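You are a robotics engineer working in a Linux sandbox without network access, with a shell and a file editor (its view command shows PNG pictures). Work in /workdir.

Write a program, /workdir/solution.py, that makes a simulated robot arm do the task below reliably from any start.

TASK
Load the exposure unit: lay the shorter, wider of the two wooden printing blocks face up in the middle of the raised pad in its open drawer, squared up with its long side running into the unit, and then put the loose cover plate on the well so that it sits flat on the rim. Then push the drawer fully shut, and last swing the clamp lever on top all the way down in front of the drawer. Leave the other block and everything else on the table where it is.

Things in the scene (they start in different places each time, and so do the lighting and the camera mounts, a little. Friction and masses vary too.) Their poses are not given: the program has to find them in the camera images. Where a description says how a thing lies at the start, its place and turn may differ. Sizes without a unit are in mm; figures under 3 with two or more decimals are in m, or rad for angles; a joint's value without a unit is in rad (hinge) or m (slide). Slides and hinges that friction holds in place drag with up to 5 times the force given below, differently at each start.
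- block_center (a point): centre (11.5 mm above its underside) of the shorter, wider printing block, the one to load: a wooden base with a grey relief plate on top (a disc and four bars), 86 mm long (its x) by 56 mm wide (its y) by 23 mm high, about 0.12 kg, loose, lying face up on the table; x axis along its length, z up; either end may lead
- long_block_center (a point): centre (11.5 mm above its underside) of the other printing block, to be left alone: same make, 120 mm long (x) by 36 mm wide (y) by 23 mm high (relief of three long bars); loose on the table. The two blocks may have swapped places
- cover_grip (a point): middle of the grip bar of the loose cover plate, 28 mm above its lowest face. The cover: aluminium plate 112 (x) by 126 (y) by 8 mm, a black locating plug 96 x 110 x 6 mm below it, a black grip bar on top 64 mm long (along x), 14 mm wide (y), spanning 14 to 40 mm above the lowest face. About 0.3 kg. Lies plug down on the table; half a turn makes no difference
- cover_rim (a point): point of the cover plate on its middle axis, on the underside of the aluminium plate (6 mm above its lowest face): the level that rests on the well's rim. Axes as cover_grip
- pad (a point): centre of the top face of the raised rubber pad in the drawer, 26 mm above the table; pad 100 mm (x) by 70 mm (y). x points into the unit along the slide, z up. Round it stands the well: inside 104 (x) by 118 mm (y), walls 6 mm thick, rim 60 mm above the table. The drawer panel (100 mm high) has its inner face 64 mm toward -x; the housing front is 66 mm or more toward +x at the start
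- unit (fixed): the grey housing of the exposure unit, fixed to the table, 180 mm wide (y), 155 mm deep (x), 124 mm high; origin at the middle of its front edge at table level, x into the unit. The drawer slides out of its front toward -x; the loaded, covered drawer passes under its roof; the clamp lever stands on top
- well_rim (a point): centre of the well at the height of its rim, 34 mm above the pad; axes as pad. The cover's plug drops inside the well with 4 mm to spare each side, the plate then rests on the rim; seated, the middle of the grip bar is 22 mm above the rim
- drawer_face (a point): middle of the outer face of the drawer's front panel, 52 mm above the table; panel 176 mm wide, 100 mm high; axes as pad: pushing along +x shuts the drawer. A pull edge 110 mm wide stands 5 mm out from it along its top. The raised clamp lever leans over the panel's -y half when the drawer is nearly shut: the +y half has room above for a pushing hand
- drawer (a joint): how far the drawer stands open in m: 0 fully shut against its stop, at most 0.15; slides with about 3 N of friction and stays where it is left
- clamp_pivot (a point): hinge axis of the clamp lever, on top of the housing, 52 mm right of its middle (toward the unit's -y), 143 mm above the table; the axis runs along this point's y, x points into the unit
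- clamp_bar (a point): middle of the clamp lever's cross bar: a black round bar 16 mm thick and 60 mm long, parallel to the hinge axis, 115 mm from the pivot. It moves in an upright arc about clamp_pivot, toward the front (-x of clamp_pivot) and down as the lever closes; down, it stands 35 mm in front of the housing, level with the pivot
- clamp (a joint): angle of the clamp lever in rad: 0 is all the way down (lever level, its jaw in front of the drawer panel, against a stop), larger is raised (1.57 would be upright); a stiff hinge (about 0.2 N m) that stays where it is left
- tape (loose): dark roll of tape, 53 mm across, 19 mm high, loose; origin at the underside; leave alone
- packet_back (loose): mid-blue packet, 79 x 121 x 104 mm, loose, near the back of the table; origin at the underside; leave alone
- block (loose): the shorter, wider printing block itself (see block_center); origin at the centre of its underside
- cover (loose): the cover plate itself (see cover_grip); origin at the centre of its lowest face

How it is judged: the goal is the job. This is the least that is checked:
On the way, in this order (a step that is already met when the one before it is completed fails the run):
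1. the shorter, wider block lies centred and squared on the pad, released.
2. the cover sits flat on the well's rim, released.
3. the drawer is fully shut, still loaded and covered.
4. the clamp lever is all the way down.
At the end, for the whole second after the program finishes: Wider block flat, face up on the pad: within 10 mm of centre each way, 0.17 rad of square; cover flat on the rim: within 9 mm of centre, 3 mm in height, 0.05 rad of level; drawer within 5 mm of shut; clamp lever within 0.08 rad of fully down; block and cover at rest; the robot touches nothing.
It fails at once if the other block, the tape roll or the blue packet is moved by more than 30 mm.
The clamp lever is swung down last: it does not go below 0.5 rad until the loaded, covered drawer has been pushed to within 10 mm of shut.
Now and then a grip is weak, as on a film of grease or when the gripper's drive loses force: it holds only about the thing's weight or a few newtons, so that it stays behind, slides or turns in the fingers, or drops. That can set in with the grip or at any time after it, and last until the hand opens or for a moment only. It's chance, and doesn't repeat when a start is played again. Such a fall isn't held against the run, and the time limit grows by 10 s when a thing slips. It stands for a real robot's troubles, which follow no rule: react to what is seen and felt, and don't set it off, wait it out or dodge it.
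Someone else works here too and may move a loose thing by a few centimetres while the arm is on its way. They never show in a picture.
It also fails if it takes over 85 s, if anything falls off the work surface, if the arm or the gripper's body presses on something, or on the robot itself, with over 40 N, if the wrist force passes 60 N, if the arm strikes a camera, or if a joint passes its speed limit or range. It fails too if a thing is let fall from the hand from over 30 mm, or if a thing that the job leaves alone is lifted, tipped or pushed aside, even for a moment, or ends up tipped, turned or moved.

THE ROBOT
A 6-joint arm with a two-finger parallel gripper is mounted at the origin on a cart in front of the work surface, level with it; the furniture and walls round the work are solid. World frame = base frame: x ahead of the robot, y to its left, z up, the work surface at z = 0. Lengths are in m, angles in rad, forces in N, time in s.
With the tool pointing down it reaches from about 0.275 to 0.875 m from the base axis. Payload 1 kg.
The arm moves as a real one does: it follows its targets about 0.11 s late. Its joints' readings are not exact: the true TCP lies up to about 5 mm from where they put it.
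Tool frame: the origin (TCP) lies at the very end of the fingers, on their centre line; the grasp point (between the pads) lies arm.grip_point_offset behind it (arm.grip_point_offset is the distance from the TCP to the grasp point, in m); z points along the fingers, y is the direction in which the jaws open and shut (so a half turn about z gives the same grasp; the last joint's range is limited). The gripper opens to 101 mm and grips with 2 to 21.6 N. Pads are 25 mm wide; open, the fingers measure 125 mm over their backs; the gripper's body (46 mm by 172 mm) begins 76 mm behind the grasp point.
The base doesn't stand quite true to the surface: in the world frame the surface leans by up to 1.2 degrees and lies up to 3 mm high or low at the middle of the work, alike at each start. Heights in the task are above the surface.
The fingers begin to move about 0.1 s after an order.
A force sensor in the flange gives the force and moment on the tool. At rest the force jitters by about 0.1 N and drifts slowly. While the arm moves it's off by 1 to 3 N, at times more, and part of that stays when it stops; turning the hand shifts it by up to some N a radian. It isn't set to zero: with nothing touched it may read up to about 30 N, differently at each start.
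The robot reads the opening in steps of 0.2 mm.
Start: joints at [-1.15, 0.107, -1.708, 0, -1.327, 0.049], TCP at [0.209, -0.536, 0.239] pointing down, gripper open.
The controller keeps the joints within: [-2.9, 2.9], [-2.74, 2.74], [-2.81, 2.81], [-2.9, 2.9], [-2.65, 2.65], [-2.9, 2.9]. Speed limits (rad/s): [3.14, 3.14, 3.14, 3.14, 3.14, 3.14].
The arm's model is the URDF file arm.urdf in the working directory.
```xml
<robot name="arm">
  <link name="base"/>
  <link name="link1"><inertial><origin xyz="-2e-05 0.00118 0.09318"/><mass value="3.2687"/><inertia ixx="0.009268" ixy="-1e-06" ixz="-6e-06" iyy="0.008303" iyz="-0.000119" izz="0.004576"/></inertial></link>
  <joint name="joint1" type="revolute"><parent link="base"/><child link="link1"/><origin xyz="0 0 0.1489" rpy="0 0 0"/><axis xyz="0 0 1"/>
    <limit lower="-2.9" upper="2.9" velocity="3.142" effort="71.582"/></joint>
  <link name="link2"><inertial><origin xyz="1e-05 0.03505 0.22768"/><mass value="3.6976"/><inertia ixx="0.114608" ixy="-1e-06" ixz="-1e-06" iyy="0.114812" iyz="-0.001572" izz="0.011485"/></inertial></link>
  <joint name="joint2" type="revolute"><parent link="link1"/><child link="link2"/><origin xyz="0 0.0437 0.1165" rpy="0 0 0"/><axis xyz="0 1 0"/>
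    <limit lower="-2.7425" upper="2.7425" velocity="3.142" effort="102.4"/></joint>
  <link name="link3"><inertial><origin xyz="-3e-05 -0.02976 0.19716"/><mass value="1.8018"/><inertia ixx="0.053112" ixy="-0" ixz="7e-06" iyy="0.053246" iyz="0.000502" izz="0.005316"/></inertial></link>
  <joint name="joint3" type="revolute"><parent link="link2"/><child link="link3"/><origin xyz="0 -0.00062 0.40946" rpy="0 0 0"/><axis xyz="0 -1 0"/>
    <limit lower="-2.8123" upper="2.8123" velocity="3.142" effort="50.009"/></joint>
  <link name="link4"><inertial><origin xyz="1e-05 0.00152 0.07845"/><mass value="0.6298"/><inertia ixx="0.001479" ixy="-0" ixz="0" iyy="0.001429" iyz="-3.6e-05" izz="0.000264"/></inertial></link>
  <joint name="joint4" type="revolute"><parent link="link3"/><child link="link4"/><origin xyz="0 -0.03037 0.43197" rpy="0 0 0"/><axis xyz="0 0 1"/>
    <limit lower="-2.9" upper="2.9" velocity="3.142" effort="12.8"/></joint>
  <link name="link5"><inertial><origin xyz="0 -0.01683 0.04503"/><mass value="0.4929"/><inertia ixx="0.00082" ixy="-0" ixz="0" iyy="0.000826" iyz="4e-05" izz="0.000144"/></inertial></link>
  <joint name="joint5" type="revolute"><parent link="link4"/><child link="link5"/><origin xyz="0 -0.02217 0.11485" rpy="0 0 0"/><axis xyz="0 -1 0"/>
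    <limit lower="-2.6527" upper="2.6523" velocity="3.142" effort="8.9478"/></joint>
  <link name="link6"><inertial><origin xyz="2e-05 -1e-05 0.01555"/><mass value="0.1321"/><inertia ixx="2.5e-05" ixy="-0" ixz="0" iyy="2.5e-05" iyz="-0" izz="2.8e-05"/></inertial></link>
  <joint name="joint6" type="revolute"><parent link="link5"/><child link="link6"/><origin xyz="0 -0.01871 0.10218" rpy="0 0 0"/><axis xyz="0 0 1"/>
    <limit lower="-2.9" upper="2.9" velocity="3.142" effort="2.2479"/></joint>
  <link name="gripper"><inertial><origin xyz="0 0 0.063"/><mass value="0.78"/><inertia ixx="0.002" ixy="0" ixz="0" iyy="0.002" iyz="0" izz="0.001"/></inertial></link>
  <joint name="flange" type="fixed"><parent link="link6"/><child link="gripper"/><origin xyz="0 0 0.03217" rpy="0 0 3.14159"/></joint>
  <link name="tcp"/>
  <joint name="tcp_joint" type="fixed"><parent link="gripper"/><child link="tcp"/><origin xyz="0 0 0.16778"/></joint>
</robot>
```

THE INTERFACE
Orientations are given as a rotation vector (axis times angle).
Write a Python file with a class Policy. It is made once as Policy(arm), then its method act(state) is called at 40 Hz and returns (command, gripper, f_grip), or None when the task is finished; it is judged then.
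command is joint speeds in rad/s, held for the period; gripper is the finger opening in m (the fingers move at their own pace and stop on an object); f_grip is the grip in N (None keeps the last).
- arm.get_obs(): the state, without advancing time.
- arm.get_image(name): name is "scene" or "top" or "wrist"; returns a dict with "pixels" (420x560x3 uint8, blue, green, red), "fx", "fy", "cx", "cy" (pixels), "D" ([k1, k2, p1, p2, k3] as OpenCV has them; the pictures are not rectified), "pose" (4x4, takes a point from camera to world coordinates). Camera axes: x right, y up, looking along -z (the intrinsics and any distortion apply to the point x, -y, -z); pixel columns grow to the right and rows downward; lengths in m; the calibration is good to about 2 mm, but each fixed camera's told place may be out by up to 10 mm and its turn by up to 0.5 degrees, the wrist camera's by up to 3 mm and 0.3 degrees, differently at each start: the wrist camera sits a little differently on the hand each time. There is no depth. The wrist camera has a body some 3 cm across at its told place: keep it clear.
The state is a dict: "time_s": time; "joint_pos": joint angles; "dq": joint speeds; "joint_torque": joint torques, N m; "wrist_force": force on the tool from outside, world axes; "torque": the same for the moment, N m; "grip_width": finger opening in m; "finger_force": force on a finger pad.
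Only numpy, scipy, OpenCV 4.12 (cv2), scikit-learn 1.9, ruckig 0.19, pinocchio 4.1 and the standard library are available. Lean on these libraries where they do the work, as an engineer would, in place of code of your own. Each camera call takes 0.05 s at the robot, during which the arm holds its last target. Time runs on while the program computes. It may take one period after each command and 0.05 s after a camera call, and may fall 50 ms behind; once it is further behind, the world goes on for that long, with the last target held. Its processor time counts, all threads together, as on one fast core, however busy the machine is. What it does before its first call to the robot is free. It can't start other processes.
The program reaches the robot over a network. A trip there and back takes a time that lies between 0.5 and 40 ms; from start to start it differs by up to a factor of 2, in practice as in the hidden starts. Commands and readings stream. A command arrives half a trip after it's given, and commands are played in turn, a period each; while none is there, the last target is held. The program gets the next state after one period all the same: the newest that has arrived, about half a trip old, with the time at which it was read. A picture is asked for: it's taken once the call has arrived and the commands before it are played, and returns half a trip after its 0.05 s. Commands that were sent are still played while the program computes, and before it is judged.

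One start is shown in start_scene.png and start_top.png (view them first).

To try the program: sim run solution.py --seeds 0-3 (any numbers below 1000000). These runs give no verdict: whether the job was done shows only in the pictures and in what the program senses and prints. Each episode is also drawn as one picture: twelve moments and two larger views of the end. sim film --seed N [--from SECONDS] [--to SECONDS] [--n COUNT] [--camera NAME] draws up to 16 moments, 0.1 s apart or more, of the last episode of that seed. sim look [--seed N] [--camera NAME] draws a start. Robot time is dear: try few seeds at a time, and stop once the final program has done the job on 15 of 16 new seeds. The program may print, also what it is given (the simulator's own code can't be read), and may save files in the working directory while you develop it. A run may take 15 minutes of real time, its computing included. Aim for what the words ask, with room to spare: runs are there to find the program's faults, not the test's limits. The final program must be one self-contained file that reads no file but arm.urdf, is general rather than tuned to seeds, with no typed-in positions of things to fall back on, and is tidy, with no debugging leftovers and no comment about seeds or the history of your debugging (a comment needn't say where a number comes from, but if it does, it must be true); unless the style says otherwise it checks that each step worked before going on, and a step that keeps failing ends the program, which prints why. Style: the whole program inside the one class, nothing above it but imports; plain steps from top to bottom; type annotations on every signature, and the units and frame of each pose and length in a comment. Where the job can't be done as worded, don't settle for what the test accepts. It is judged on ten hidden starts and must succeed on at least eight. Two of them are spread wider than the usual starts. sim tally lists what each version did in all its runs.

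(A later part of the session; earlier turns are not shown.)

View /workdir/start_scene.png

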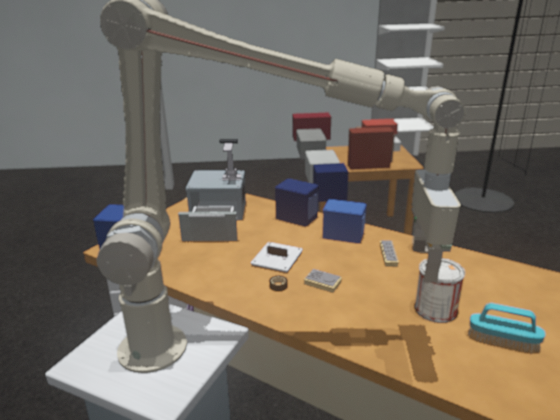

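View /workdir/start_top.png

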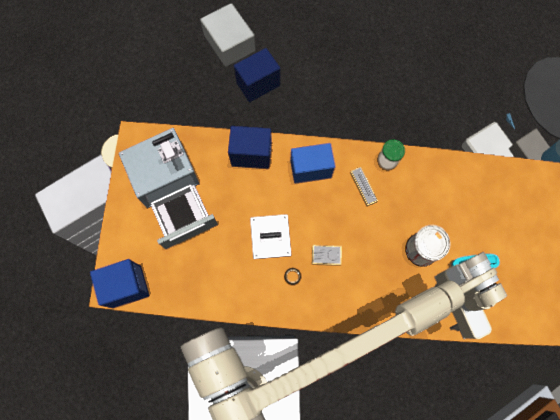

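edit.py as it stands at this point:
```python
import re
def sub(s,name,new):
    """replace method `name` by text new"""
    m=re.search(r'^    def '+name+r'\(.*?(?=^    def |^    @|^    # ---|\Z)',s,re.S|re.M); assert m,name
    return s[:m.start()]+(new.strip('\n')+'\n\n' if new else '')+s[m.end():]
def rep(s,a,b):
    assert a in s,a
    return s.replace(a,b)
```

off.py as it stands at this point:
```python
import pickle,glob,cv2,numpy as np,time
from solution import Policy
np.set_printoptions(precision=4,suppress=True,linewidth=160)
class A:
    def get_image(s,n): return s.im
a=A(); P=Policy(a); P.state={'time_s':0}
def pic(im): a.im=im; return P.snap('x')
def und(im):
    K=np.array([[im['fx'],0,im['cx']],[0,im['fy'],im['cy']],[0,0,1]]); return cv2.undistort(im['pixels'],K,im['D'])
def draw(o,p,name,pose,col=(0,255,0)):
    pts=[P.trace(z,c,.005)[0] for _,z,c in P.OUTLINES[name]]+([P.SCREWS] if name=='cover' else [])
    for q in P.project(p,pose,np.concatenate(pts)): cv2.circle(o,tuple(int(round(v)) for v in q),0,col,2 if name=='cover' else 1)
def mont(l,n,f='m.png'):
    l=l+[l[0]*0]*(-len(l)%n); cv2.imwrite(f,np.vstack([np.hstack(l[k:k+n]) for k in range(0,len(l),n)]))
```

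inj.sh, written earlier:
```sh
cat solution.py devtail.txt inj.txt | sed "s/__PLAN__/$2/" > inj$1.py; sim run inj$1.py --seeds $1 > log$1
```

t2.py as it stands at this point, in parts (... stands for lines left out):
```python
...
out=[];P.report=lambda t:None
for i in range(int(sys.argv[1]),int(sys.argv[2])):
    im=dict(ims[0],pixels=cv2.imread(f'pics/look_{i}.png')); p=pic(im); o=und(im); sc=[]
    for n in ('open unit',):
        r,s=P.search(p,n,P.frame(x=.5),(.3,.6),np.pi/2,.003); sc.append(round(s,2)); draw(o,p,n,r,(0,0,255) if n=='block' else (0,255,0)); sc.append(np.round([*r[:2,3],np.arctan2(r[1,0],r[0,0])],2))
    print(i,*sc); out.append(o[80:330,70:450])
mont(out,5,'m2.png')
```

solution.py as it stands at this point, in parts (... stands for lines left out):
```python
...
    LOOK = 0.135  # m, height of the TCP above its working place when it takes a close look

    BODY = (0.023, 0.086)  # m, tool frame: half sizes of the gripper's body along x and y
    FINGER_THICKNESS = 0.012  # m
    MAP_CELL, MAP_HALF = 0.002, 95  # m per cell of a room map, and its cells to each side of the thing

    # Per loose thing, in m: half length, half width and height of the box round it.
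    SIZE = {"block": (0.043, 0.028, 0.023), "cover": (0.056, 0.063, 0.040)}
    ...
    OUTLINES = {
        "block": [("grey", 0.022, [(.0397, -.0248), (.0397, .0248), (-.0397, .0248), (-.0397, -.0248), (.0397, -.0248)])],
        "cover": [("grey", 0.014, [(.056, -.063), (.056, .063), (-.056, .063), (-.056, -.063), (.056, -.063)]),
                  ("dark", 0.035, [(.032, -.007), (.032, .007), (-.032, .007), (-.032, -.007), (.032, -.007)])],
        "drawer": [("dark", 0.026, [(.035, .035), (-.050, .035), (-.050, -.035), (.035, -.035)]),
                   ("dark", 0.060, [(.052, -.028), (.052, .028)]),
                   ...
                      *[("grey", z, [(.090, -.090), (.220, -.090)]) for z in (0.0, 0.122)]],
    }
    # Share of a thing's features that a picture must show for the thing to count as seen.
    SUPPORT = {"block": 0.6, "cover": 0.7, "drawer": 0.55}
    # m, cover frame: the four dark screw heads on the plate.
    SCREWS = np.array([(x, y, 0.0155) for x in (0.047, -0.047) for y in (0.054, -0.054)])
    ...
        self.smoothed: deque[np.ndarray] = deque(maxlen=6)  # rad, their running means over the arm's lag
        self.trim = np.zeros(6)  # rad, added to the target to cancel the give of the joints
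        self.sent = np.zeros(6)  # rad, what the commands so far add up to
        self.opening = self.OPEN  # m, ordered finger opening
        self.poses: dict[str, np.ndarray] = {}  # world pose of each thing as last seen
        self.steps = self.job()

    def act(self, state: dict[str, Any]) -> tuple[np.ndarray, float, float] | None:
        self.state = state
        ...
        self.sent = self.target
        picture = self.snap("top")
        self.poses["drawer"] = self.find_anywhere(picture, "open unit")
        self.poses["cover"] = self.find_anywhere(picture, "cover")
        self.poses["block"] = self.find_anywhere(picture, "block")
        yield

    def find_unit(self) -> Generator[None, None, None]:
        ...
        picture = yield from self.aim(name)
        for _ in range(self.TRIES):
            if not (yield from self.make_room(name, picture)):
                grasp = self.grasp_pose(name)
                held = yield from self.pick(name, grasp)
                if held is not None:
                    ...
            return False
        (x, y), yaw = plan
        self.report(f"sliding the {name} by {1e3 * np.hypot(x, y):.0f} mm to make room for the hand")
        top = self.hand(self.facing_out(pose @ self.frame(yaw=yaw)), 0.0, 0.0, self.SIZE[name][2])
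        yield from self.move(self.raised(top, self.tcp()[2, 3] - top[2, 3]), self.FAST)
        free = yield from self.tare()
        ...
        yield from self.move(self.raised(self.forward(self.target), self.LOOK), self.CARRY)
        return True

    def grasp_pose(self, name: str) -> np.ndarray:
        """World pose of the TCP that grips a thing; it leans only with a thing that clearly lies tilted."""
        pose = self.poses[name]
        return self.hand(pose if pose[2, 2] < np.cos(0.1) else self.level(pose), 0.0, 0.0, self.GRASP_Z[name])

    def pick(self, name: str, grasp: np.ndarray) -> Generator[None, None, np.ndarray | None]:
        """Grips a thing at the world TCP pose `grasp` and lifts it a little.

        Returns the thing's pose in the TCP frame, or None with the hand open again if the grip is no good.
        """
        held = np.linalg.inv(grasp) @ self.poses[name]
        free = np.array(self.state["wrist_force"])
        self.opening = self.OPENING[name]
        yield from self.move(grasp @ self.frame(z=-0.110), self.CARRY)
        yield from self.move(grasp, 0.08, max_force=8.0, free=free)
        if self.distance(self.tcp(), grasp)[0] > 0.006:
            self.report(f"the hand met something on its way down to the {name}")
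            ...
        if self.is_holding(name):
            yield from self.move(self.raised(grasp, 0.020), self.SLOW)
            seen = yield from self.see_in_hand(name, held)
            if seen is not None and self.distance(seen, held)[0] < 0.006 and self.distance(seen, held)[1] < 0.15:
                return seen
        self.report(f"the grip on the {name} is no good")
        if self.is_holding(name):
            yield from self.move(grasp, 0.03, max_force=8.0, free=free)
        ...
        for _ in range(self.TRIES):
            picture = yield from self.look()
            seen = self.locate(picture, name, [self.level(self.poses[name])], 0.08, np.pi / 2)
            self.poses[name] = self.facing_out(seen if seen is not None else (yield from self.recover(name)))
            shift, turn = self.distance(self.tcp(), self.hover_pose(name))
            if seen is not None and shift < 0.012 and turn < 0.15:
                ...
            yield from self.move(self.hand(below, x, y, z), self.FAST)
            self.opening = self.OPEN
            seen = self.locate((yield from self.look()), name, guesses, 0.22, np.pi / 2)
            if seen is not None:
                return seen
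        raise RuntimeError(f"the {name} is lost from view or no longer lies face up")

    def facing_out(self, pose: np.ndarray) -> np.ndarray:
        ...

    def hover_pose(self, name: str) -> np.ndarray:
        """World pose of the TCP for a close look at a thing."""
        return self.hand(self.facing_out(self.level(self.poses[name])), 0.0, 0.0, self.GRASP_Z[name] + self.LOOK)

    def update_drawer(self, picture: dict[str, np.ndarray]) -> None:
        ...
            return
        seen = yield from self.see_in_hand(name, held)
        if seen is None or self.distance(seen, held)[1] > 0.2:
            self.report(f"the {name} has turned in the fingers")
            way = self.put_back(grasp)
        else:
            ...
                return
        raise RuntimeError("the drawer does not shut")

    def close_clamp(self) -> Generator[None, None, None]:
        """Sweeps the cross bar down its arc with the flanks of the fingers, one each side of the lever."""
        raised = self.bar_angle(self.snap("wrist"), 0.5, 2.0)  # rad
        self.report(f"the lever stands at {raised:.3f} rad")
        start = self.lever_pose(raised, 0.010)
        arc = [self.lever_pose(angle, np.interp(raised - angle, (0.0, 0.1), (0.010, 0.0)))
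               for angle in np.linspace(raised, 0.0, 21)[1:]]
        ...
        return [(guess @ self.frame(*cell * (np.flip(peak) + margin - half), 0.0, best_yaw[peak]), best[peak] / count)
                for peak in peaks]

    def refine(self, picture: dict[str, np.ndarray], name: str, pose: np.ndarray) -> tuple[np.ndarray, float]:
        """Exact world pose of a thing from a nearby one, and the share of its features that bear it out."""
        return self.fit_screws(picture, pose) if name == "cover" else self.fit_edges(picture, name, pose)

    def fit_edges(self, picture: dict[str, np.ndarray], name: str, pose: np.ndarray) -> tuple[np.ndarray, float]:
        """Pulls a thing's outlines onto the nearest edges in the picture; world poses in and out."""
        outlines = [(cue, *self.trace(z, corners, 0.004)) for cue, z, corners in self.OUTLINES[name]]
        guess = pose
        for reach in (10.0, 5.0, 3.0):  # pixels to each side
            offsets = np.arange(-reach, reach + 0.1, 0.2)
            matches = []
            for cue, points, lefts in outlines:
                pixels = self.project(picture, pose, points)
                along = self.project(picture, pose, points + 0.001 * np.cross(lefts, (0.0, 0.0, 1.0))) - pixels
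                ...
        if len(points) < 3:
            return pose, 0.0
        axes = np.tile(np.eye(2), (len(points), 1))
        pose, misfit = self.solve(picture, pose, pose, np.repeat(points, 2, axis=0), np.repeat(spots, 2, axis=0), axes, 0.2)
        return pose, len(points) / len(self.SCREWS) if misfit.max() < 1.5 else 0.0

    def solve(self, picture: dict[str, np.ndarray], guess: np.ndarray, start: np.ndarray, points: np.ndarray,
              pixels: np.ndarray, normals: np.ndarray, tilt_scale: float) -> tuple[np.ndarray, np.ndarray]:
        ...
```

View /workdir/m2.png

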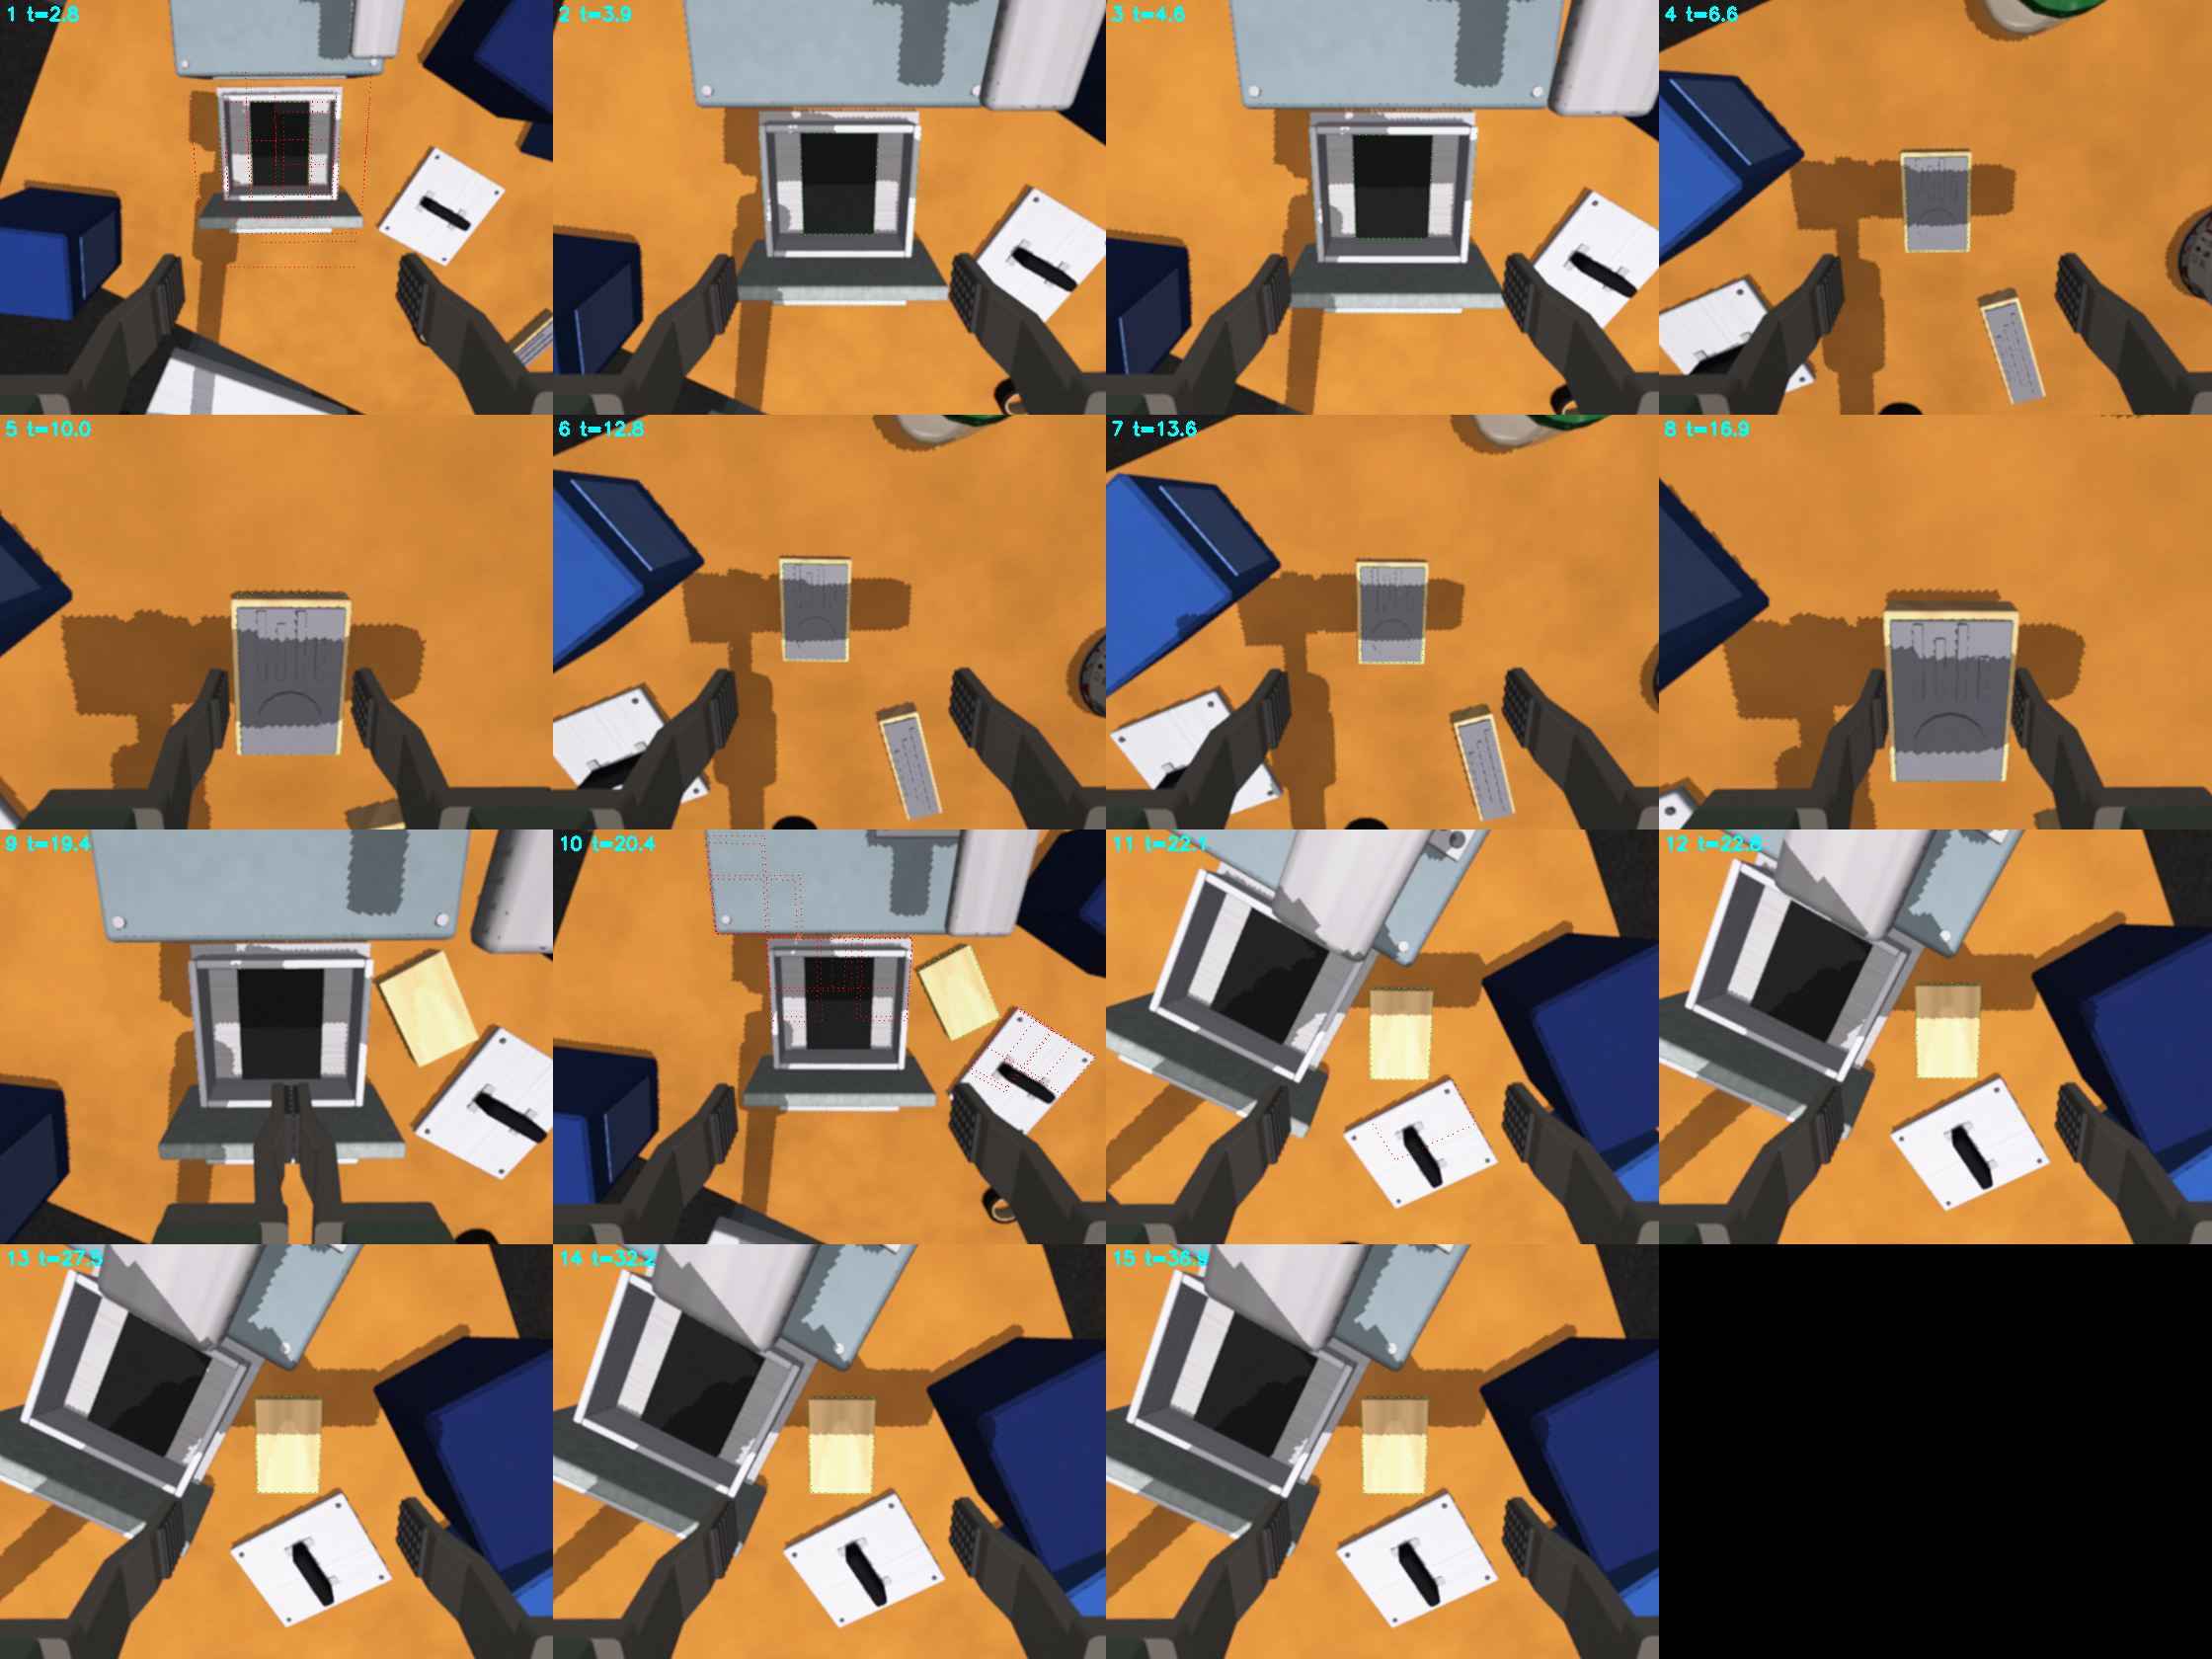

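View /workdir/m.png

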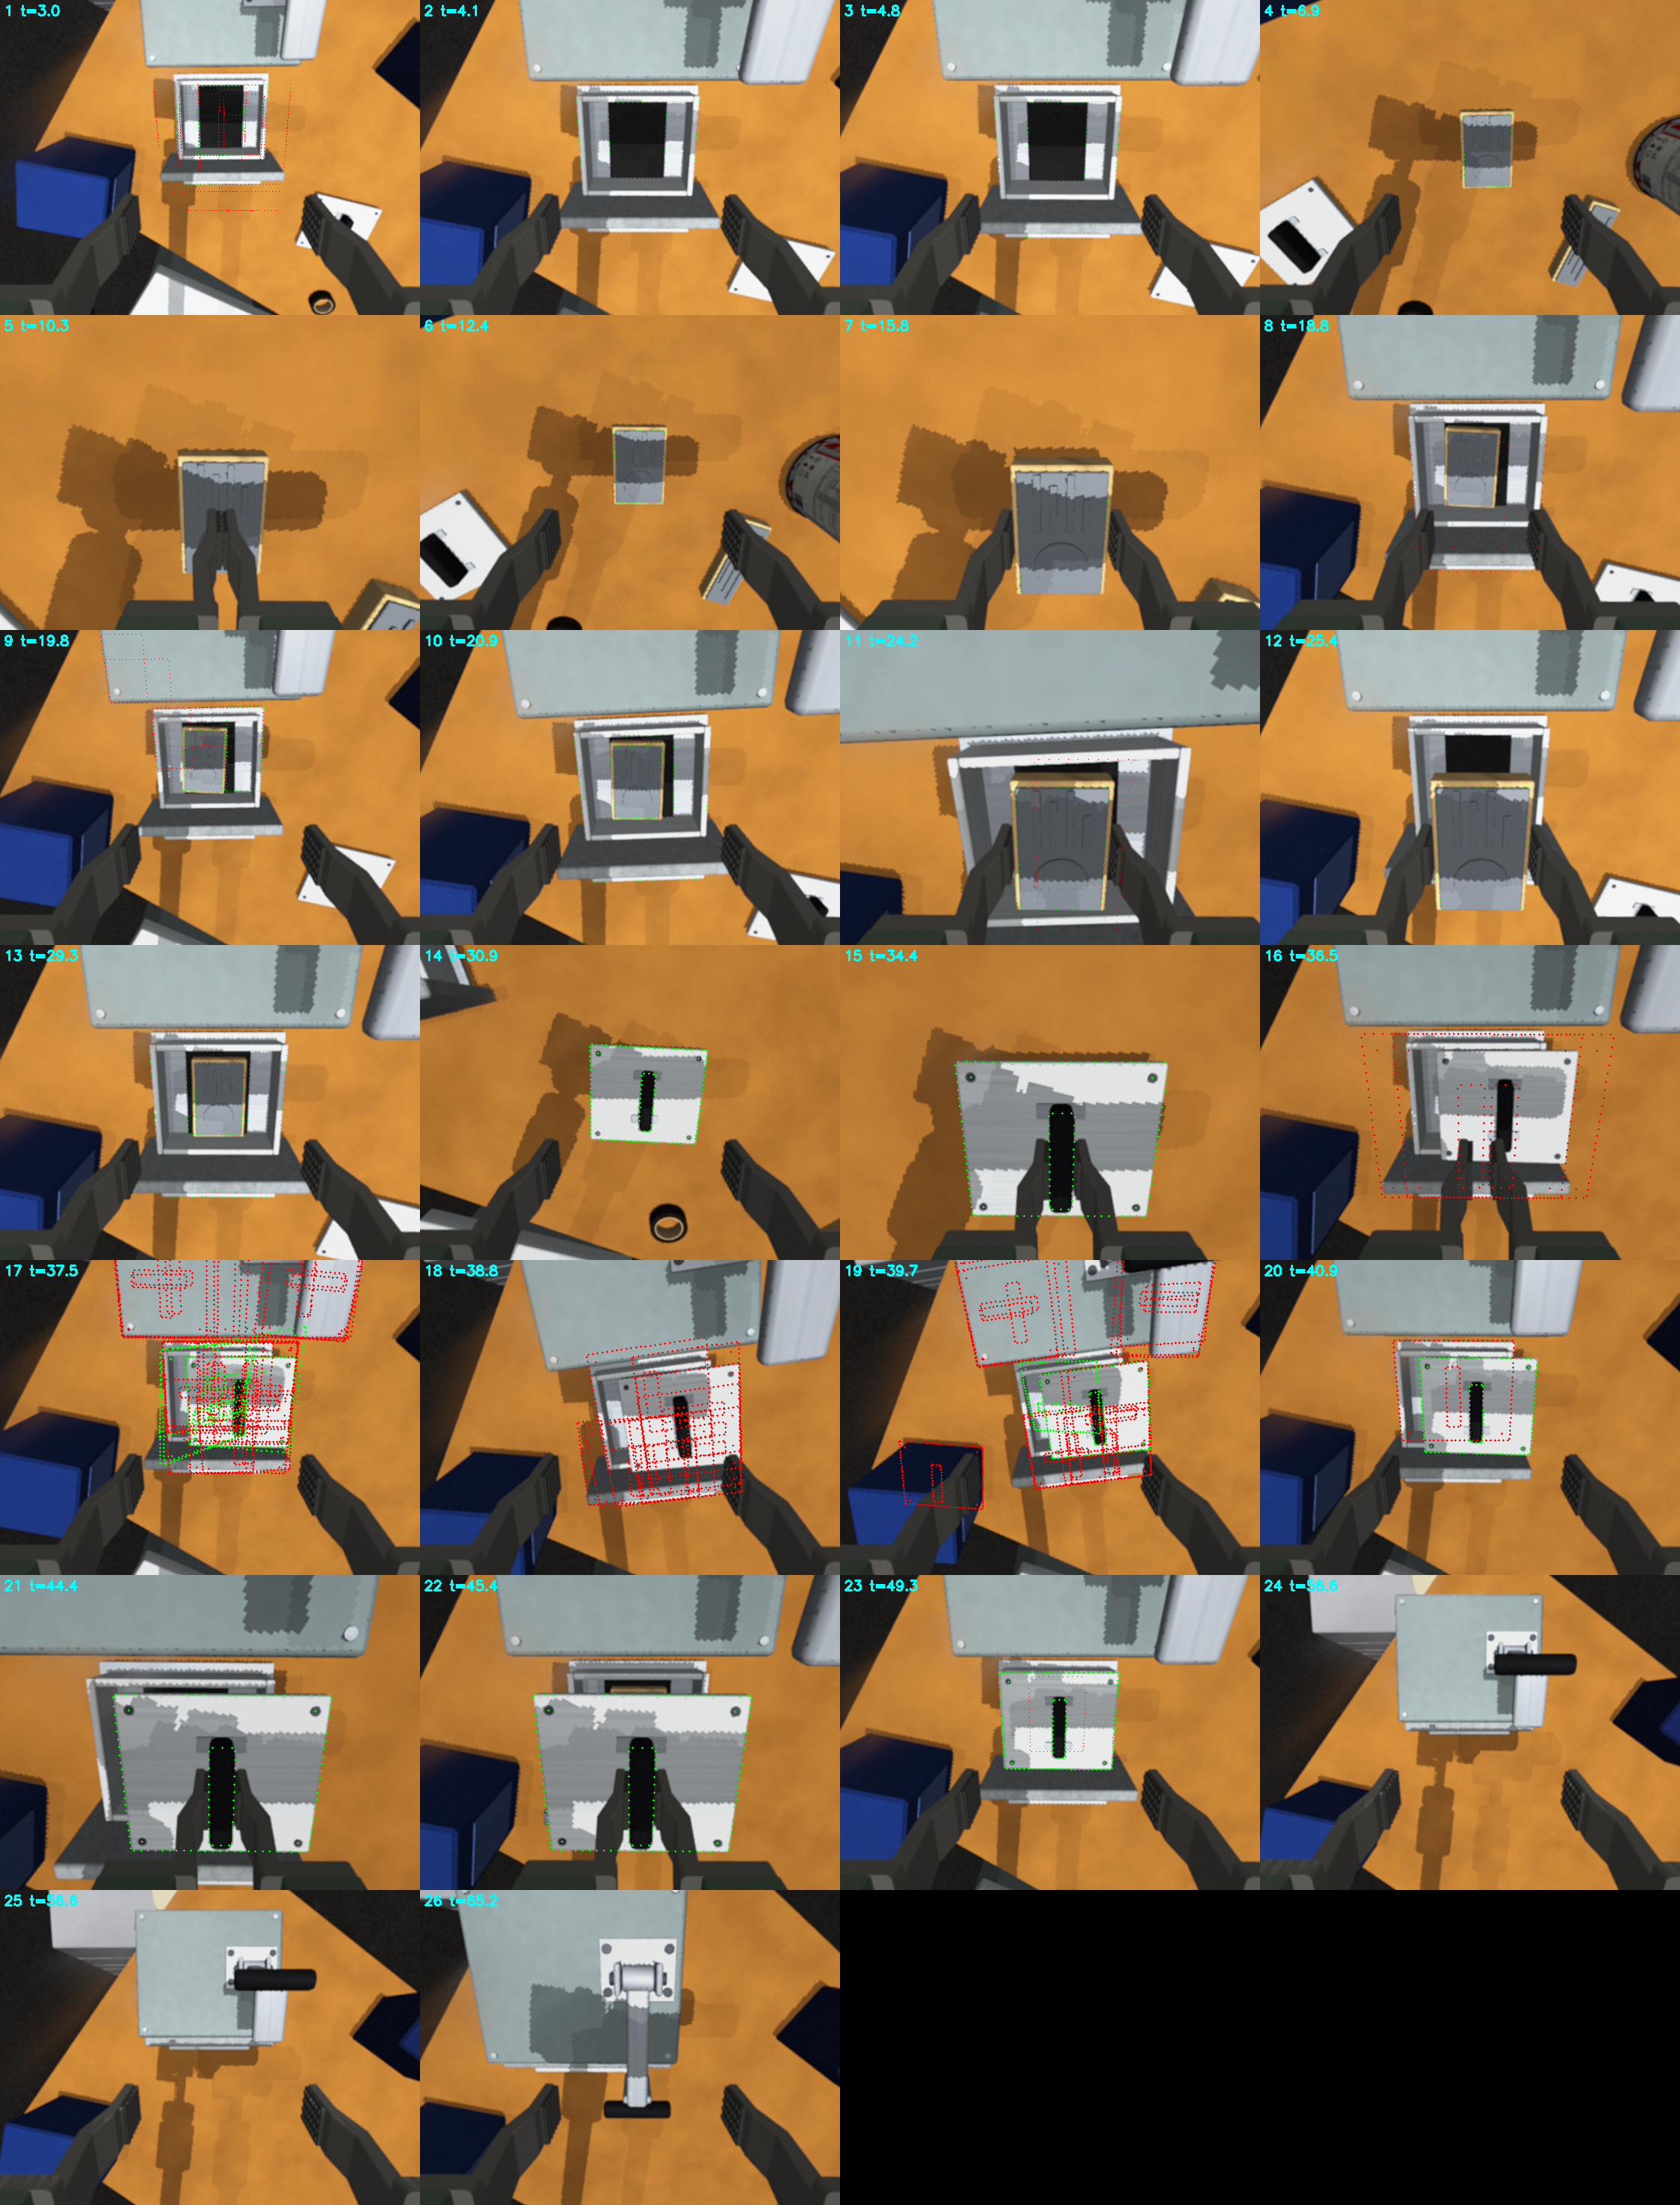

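```bash
cd /workdir; python - <<'E'
from edit import *
s=open('solution.py').read()
s=rep(s,'''                  ("dark", 0.035, [(.032, -.007), (.032, .007), (-.032, .007), (-.032, -.007), (.032, -.007)])],''',
'''                  *[("dark", z, [(.032, -.007), (.032, .007), (-.032, .007), (-.032, -.007), (.032, -.007)])
                    for z in (0.028, 0.040)]],''')
s=rep(s,'"block": 0.6,','"block": 0.7,')
s=sub(s,'refine','''
    def refine(self, picture: dict[str, np.ndarray], name: str, pose: np.ndarray) -> tuple[np.ndarray, float]:
        """Exact world pose of a thing from a nearby one, and the share of its features that bear it out."""
        if name == "cover":
            return self.fit_screws(picture, pose)
        pose, support = self.fit_edges(picture, name, pose)
        if name == "block":
            face = np.array([[(x, y, 0.022) for x in np.linspace(-0.03, 0.03, 7)] for y in (-0.015, 0.0, 0.015)])
            if np.median(self.sample(picture["grey"], self.project(picture, pose, face))) < 0.7:
                return pose, 0.0  # bare wood: not the block's face
        return pose, support
''')
s=rep(s,'''        pose, misfit = self.solve(picture, pose, pose, np.repeat(points, 2, axis=0), np.repeat(spots, 2, axis=0), axes, 0.2)
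        return pose, len(points) / len(self.SCREWS) if misfit.max() < 1.5 else 0.0
''','''        fitted, misfit = self.solve(picture, pose, pose, np.repeat(points, 2, axis=0), np.repeat(spots, 2, axis=0), axes, 0.2)
        shift, turn = self.distance(fitted, pose)
        if misfit.max() > 1.5 or (len(points) == 3 and (shift > 0.015 or turn > 0.2)):  # any three spots fit some pose
            return pose, 0.0
        return fitted, len(points) / len(self.SCREWS)
''')
s=sub(s,'facing_out','''
    def facing_out(self, pose: np.ndarray, slack: float = 0.0) -> np.ndarray:
        """A thing's world pose, given a half turn if its x points back at the robot by more than `slack` rad."""
        outward = pose[:2, 3] / np.linalg.norm(pose[:2, 3]) + self.poses["drawer"][:2, 0]
        return pose if pose[:2, 0] @ outward > -np.sin(slack) * np.linalg.norm(outward) else pose @ self.frame(yaw=np.pi)
''')
s=rep(s,'self.hand(self.facing_out(self.level(self.poses[name])), 0.0','self.hand(self.level(self.poses[name]), 0.0')
s=rep(s,'''        self.poses["cover"] = self.find_anywhere(picture, "cover")
        self.poses["block"] = self.find_anywhere(picture, "block")
''','''        self.poses["cover"] = self.facing_out(self.find_anywhere(picture, "cover"))
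        self.poses["block"] = self.facing_out(self.find_anywhere(picture, "block"))
''')
s=rep(s,'self.facing_out(seen if seen is not None else (yield from self.recover(name)))','self.facing_out(seen, 0.3) if seen is not None else (yield from self.recover(name))')
s=rep(s,'''            if seen is not None:
                return seen
        raise RuntimeError(f"the {name} is lost''','''            if seen is not None:
                return self.facing_out(seen)
        raise RuntimeError(f"the {name} is lost''')
s=sub(s,'grasp_pose','''
    def grasp_pose(self, name: str) -> np.ndarray:
        """World pose of the TCP that grips a thing.

        The hand leans with a thing that clearly lies tilted, and leans back if its camera would come near the lever.
        """
        pose = self.poses[name] if self.poses[name][2, 2] < np.cos(0.1) else self.level(self.poses[name])
        x, y, _ = self.transform(np.linalg.inv(self.poses["unit"]) @ pose, np.array([self.CAMERA_X, 0.0, 0.0]))
        near_lever = -0.045 < x < 0.120 and abs(y - self.PIVOT[1]) < 0.036
        return self.hand(pose, 0.0, 0.0, self.GRASP_Z[name] + 0.002 * near_lever, 0.3 * near_lever)
''')
s=rep(s,'    FINGER_THICKNESS = 0.012  # m\n','    FINGER_THICKNESS = 0.012  # m\n    CAMERA_X = 0.085  # m, tool frame: x of the wrist camera\n')
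s=rep(s,'''            if seen is not None and self.distance(seen, held)[0] < 0.006 and self.distance(seen, held)[1] < 0.15:
                return seen
''','''            if seen is not None and self.state["finger_force"] > self.GRIP / 2:
                shift, turn = self.distance(seen, held)
                if abs(seen[2, 3] - held[2, 3]) < 0.004 and shift < 0.010 and turn < 0.2:
                    return seen
''')
s=rep(s,'self.report(f"the {name} has turned in the fingers")','self.report(f"the {name} has slipped")')
s=rep(s,'''        raised = self.bar_angle(self.snap("wrist"), 0.5, 2.0)  # rad
        self.report(f"the lever stands at {raised:.3f} rad")
''','''        raised = self.bar_angle((yield from self.look_at_unit()), 0.5, 2.0)  # rad
''')
s=rep(s,'''            self.opening = self.OPEN
            yield from self.move(self.hand(unit, -0.030, -0.010, self.ABOVE_LEVER_Z, 0.22), self.FAST)
            picture = yield from self.look()
''','''            picture = yield from self.look_at_unit()
''')
s=rep(s,'''    def close_clamp(''','''    def look_at_unit(self) -> Generator[None, None, dict[str, np.ndarray]]:
        """Takes a picture from high above the front of the housing."""
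        self.opening = self.OPEN
        yield from self.move(self.hand(self.poses["unit"], -0.030, -0.010, self.ABOVE_LEVER_Z, 0.22), self.FAST)
        return (yield from self.look())

    def close_clamp(''')
open('solution.py','w').write(s)
E
python - <<'E'
from off import *
v=[];sup=[]
face = np.array([[(x, y, 0.022) for x in np.linspace(-0.03, 0.03, 7)] for y in (-0.015, 0.0, 0.015)])
for f in sorted(glob.glob('d/r*.pkl')):
    D=pickle.load(open(f,'rb'))
    for i,n,g,r,q in D['fits']:
        if n=='block' and r is not None:
            p=pic(D['ims'][i]); v.append((round(float(np.median(P.sample(p['grey'],P.project(p,r,face)))),2),f[3:-4],i)); sup.append((q,f[3:-4],i))
print(sorted(v)[:16],len(v)); print(sorted(sup)[:14])
D=pickle.load(open('d/r23781847648.pkl','rb'))
for k in (17,18,19):
    r=P.locate(pic(D['ims'][k]),'cover',[P.frame(.5,.2,z) for z in (0,.025,.055)],.22,np.pi/2); print(None if r is None else P.describe(r))
E
sed -i "s/for n in ('open unit',)/for n in ('open unit','cover','block')/; s/r,s=P.search(p,n,P.frame(x=.5),(.3,.6),np.pi\/2,.003)/(r,s),(r2,s2)=P.search(p,n,P.frame(x=.5),(.32,.62),np.pi\/2,.004)[:2]; M.setdefault(n,[]).append((s,s2,np.arctan2(r[1,0],r[0,0]),*r[:2,3]))/; s/^out=\[\];/M={};out=[];/; s/print(i,\*sc); //" t2.py; echo "for n,m in M.items(): m=np.array(m); print(n,'min',m.min(0),'max',m.max(0),'min margin',(m[:,0]-m[:,1]).min())" >> t2.py; python t2.py 11 111
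```

```bash
cd /workdir; sh inj.sh 203 "{'block':[('d',.42,'open',.3)],'cover':[('d',.18,'open',.3)]}" &
sh inj.sh 204 "{'block':[('d',.2,'open',.3)],'cover':[('t',1.8,'weak',4)]}" &
sh inj.sh 205 "{'block':[('t',1.5,'weak',9)],'cover':[('d',.17,'open',.3)]}" & wait; cat log203 log204 log205 | grep -v "set down\|drawn" | cut -c1-250
```

```text
[(0.6, '23781870167', 10), (0.61, '23781870167', 14), (0.62, '23781870167', 13), (0.62, '23781870167', 15), (0.66, '23781870167', 12), (0.67, '23781870167', 11), (0.94, '23548796603', 4), (0.94, '23548796603', 5), (0.96, '23280393739', 4), (0.98, '2225217', 3), (0.98, '23280393739', 5), (0.99, '2225217', 4), (1.0, '2215203', 3), (1.0, '2215203', 4), (1.0, '2215203', 5), (1.0, '2215203', 6)] 142
[(np.float64(0.64), '23781847648', 9), (np.float64(0.67), '23781847648', 9), (np.float64(0.8), '23781870167', 5), (np.float64(0.81), '23781847648', 11), (np.float64(0.81), '23781870337', 10), (np.float64(0.91), '23455061670', 4), (np.float64(0.91), '23781870167', 4), (np.float64(0.92), '23781870167', 6), (np.float64(0.92), '23781870167', 7), (np.float64(0.94), '2222709', 4), (np.float64(0.94), '23280187754', 8), (np.float64(0.96875), '2215727', 4), (np.float64(0.97), '2220326', 4), (np.float64(0.97), '2225217', 5)]
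[508.5 174.5  58.3] mm, [-0.066 -0.025  0.512] rad
None
[508.4 174.6  58.7] mm, [-0.066 -0.026  0.511] rad
open unit min [0.323  0.1552 0.2856 0.448  0.08  ] max [0.534  0.4727 0.714  0.6    0.248 ] min margin 0.0005574524402618408
cover min [ 0.6151  0.2571 -1.5708  0.388  -0.228 ] max [0.83   0.3887 1.4994 0.596  0.04  ] min margin 0.2687421441078186
block min [ 0.6165  0.4507 -1.5708  0.32   -0.448 ] max [ 0.8524  0.5296  1.4994  0.648  -0.168 ] min margin 0.12283918261528015
```

```text
seed 203: ran (72.89 s, 0.57 s of it while the program computed)
  peaks (forces smoothed over 0.04 s; joint_speed as a share of its limit): {'wrist_N': 30.62, 'joint_speed': 0.64}; upsets: ['block was moved 23 mm at 5.3 s']
  printed:
    id 24156820056
     10.4 s  block in hand [-0.1 -0.3  1.2] mm, [0.009 0.002 0.002] rad
     11.6 s  INJECT open
     12.1 s  the block has dropped
     12.1 s  searching for the block
     14.5 s  the block lies off its seat by [ -55.3 -296.   -21.6] mm, [ 0.073  0.104 -1.23 ] rad
     19.5 s  block in hand [-0.6 -0.4  0.9] mm, [-0.006  0.027  0.001] rad
     21.9 s  block in hand [-0.1 -0.6  0.3] mm, [-0.038  0.005  0.   ] rad
     25.9 s  the block lies off its seat by [-2.1 -0.9 -1.7] mm, [-0.     0.    -0.002] rad
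     31.9 s  cover in hand [ 0.4 -0.4  0.4] mm, [ 0.003 -0.005  0.   ] rad
     33.2 s  INJECT open
     33.9 s  the cover has slipped
     33.9 s  the cover has dropped
     33.9 s  searching for the cover
     36.6 s  the cover lies off its seat by [  19.  -159.2  -52.8] mm, [ 0.015 -0.009  0.034] rad
     37.5 s  sliding the cover by 20 mm to make room for the hand
     45.4 s  the cover lies off its seat by [  18.5 -179.4  -53.5] mm, [-0.004 -0.01   0.032] rad
     48.9 s  cover in hand [ 0.9 -0.5  0.2] mm, [ 0.001  0.002 -0.   ] rad
     50.9 s  cover in hand [ 0.  -0.1  0. ] mm, [ 0.002 -0.002  0.   ] rad
     54.8 s  the cover lies off its seat by [ 1.  -0.7  0.2] mm, [ 0.001 -0.013 -0.001] rad
     62.3 s  the drawer is felt 0.3 mm and seen 0.5 mm from shut
     71.5 s  the lever is felt at 0.030 rad and seen at 0.015 rad
     71.5 s  done
1 run
seed 204: ran (20.0 s, 1.58 s of it while the program computed)
  peaks (forces smoothed over 0.04 s; joint_speed as a share of its limit): {'wrist_N': 3.32, 'joint_speed': 0.45}
  printed:
    id 24156699326
     10.3 s  block in hand [ 1.   0.8 -1.4] mm, [ 0.006 -0.     0.001] rad
     12.3 s  INJECT open
     13.2 s  the block has slipped
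     13.2 s  the block has dropped
     13.2 s  searching for the block
     18.2 s  giving up: the block is lost from view or no longer lies face up
1 run
seed 205: ran (53.91 s, 0.85 s of it while the program computed)
  peaks (forces smoothed over 0.04 s; joint_speed as a share of its limit): {'wrist_N': 32.86, 'joint_speed': 0.45}; upsets: ['block was moved 21 mm at 5.1 s']
  printed:
    id 24156681838
     10.1 s  block in hand [1.3 1.5 0.7] mm, [ 0.005 -0.003 -0.   ] rad
     10.8 s  INJECT weak
     12.9 s  block in hand [-0.1  0.1  0.1] mm, [-0.002  0.003 -0.001] rad
     17.2 s  the block lies off its seat by [-2.2 -0.8 -1.5] mm, [ 0.    -0.001 -0.003] rad
     22.4 s  cover in hand [1.1 1.6 0. ] mm, [ 0.001 -0.    -0.001] rad
     23.7 s  INJECT open
     24.5 s  the cover has slipped
     24.5 s  the cover has dropped
     24.5 s  searching for the cover
     26.9 s  the cover lies off its seat by [ -0.8 -59.6   7.1] mm, [-0.099 -0.013  0.044] rad
     30.6 s  cover in hand [ 0.2  1.2 -0.4] mm, [ 0.101 -0.002  0.001] rad
     32.1 s  cover in hand [ 0.   0.1 -0.1] mm, [-0.005  0.003 -0.   ] rad
     36.5 s  the cover lies off its seat by [ 2.8 -1.4  0.7] mm, [-0.005 -0.006 -0.006] rad
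     43.6 s  the drawer is felt 3.2 mm and seen 2.0 mm from shut
     52.5 s  the lever is felt at -0.024 rad and seen at 0.015 rad
     52.5 s  done
1 run
```

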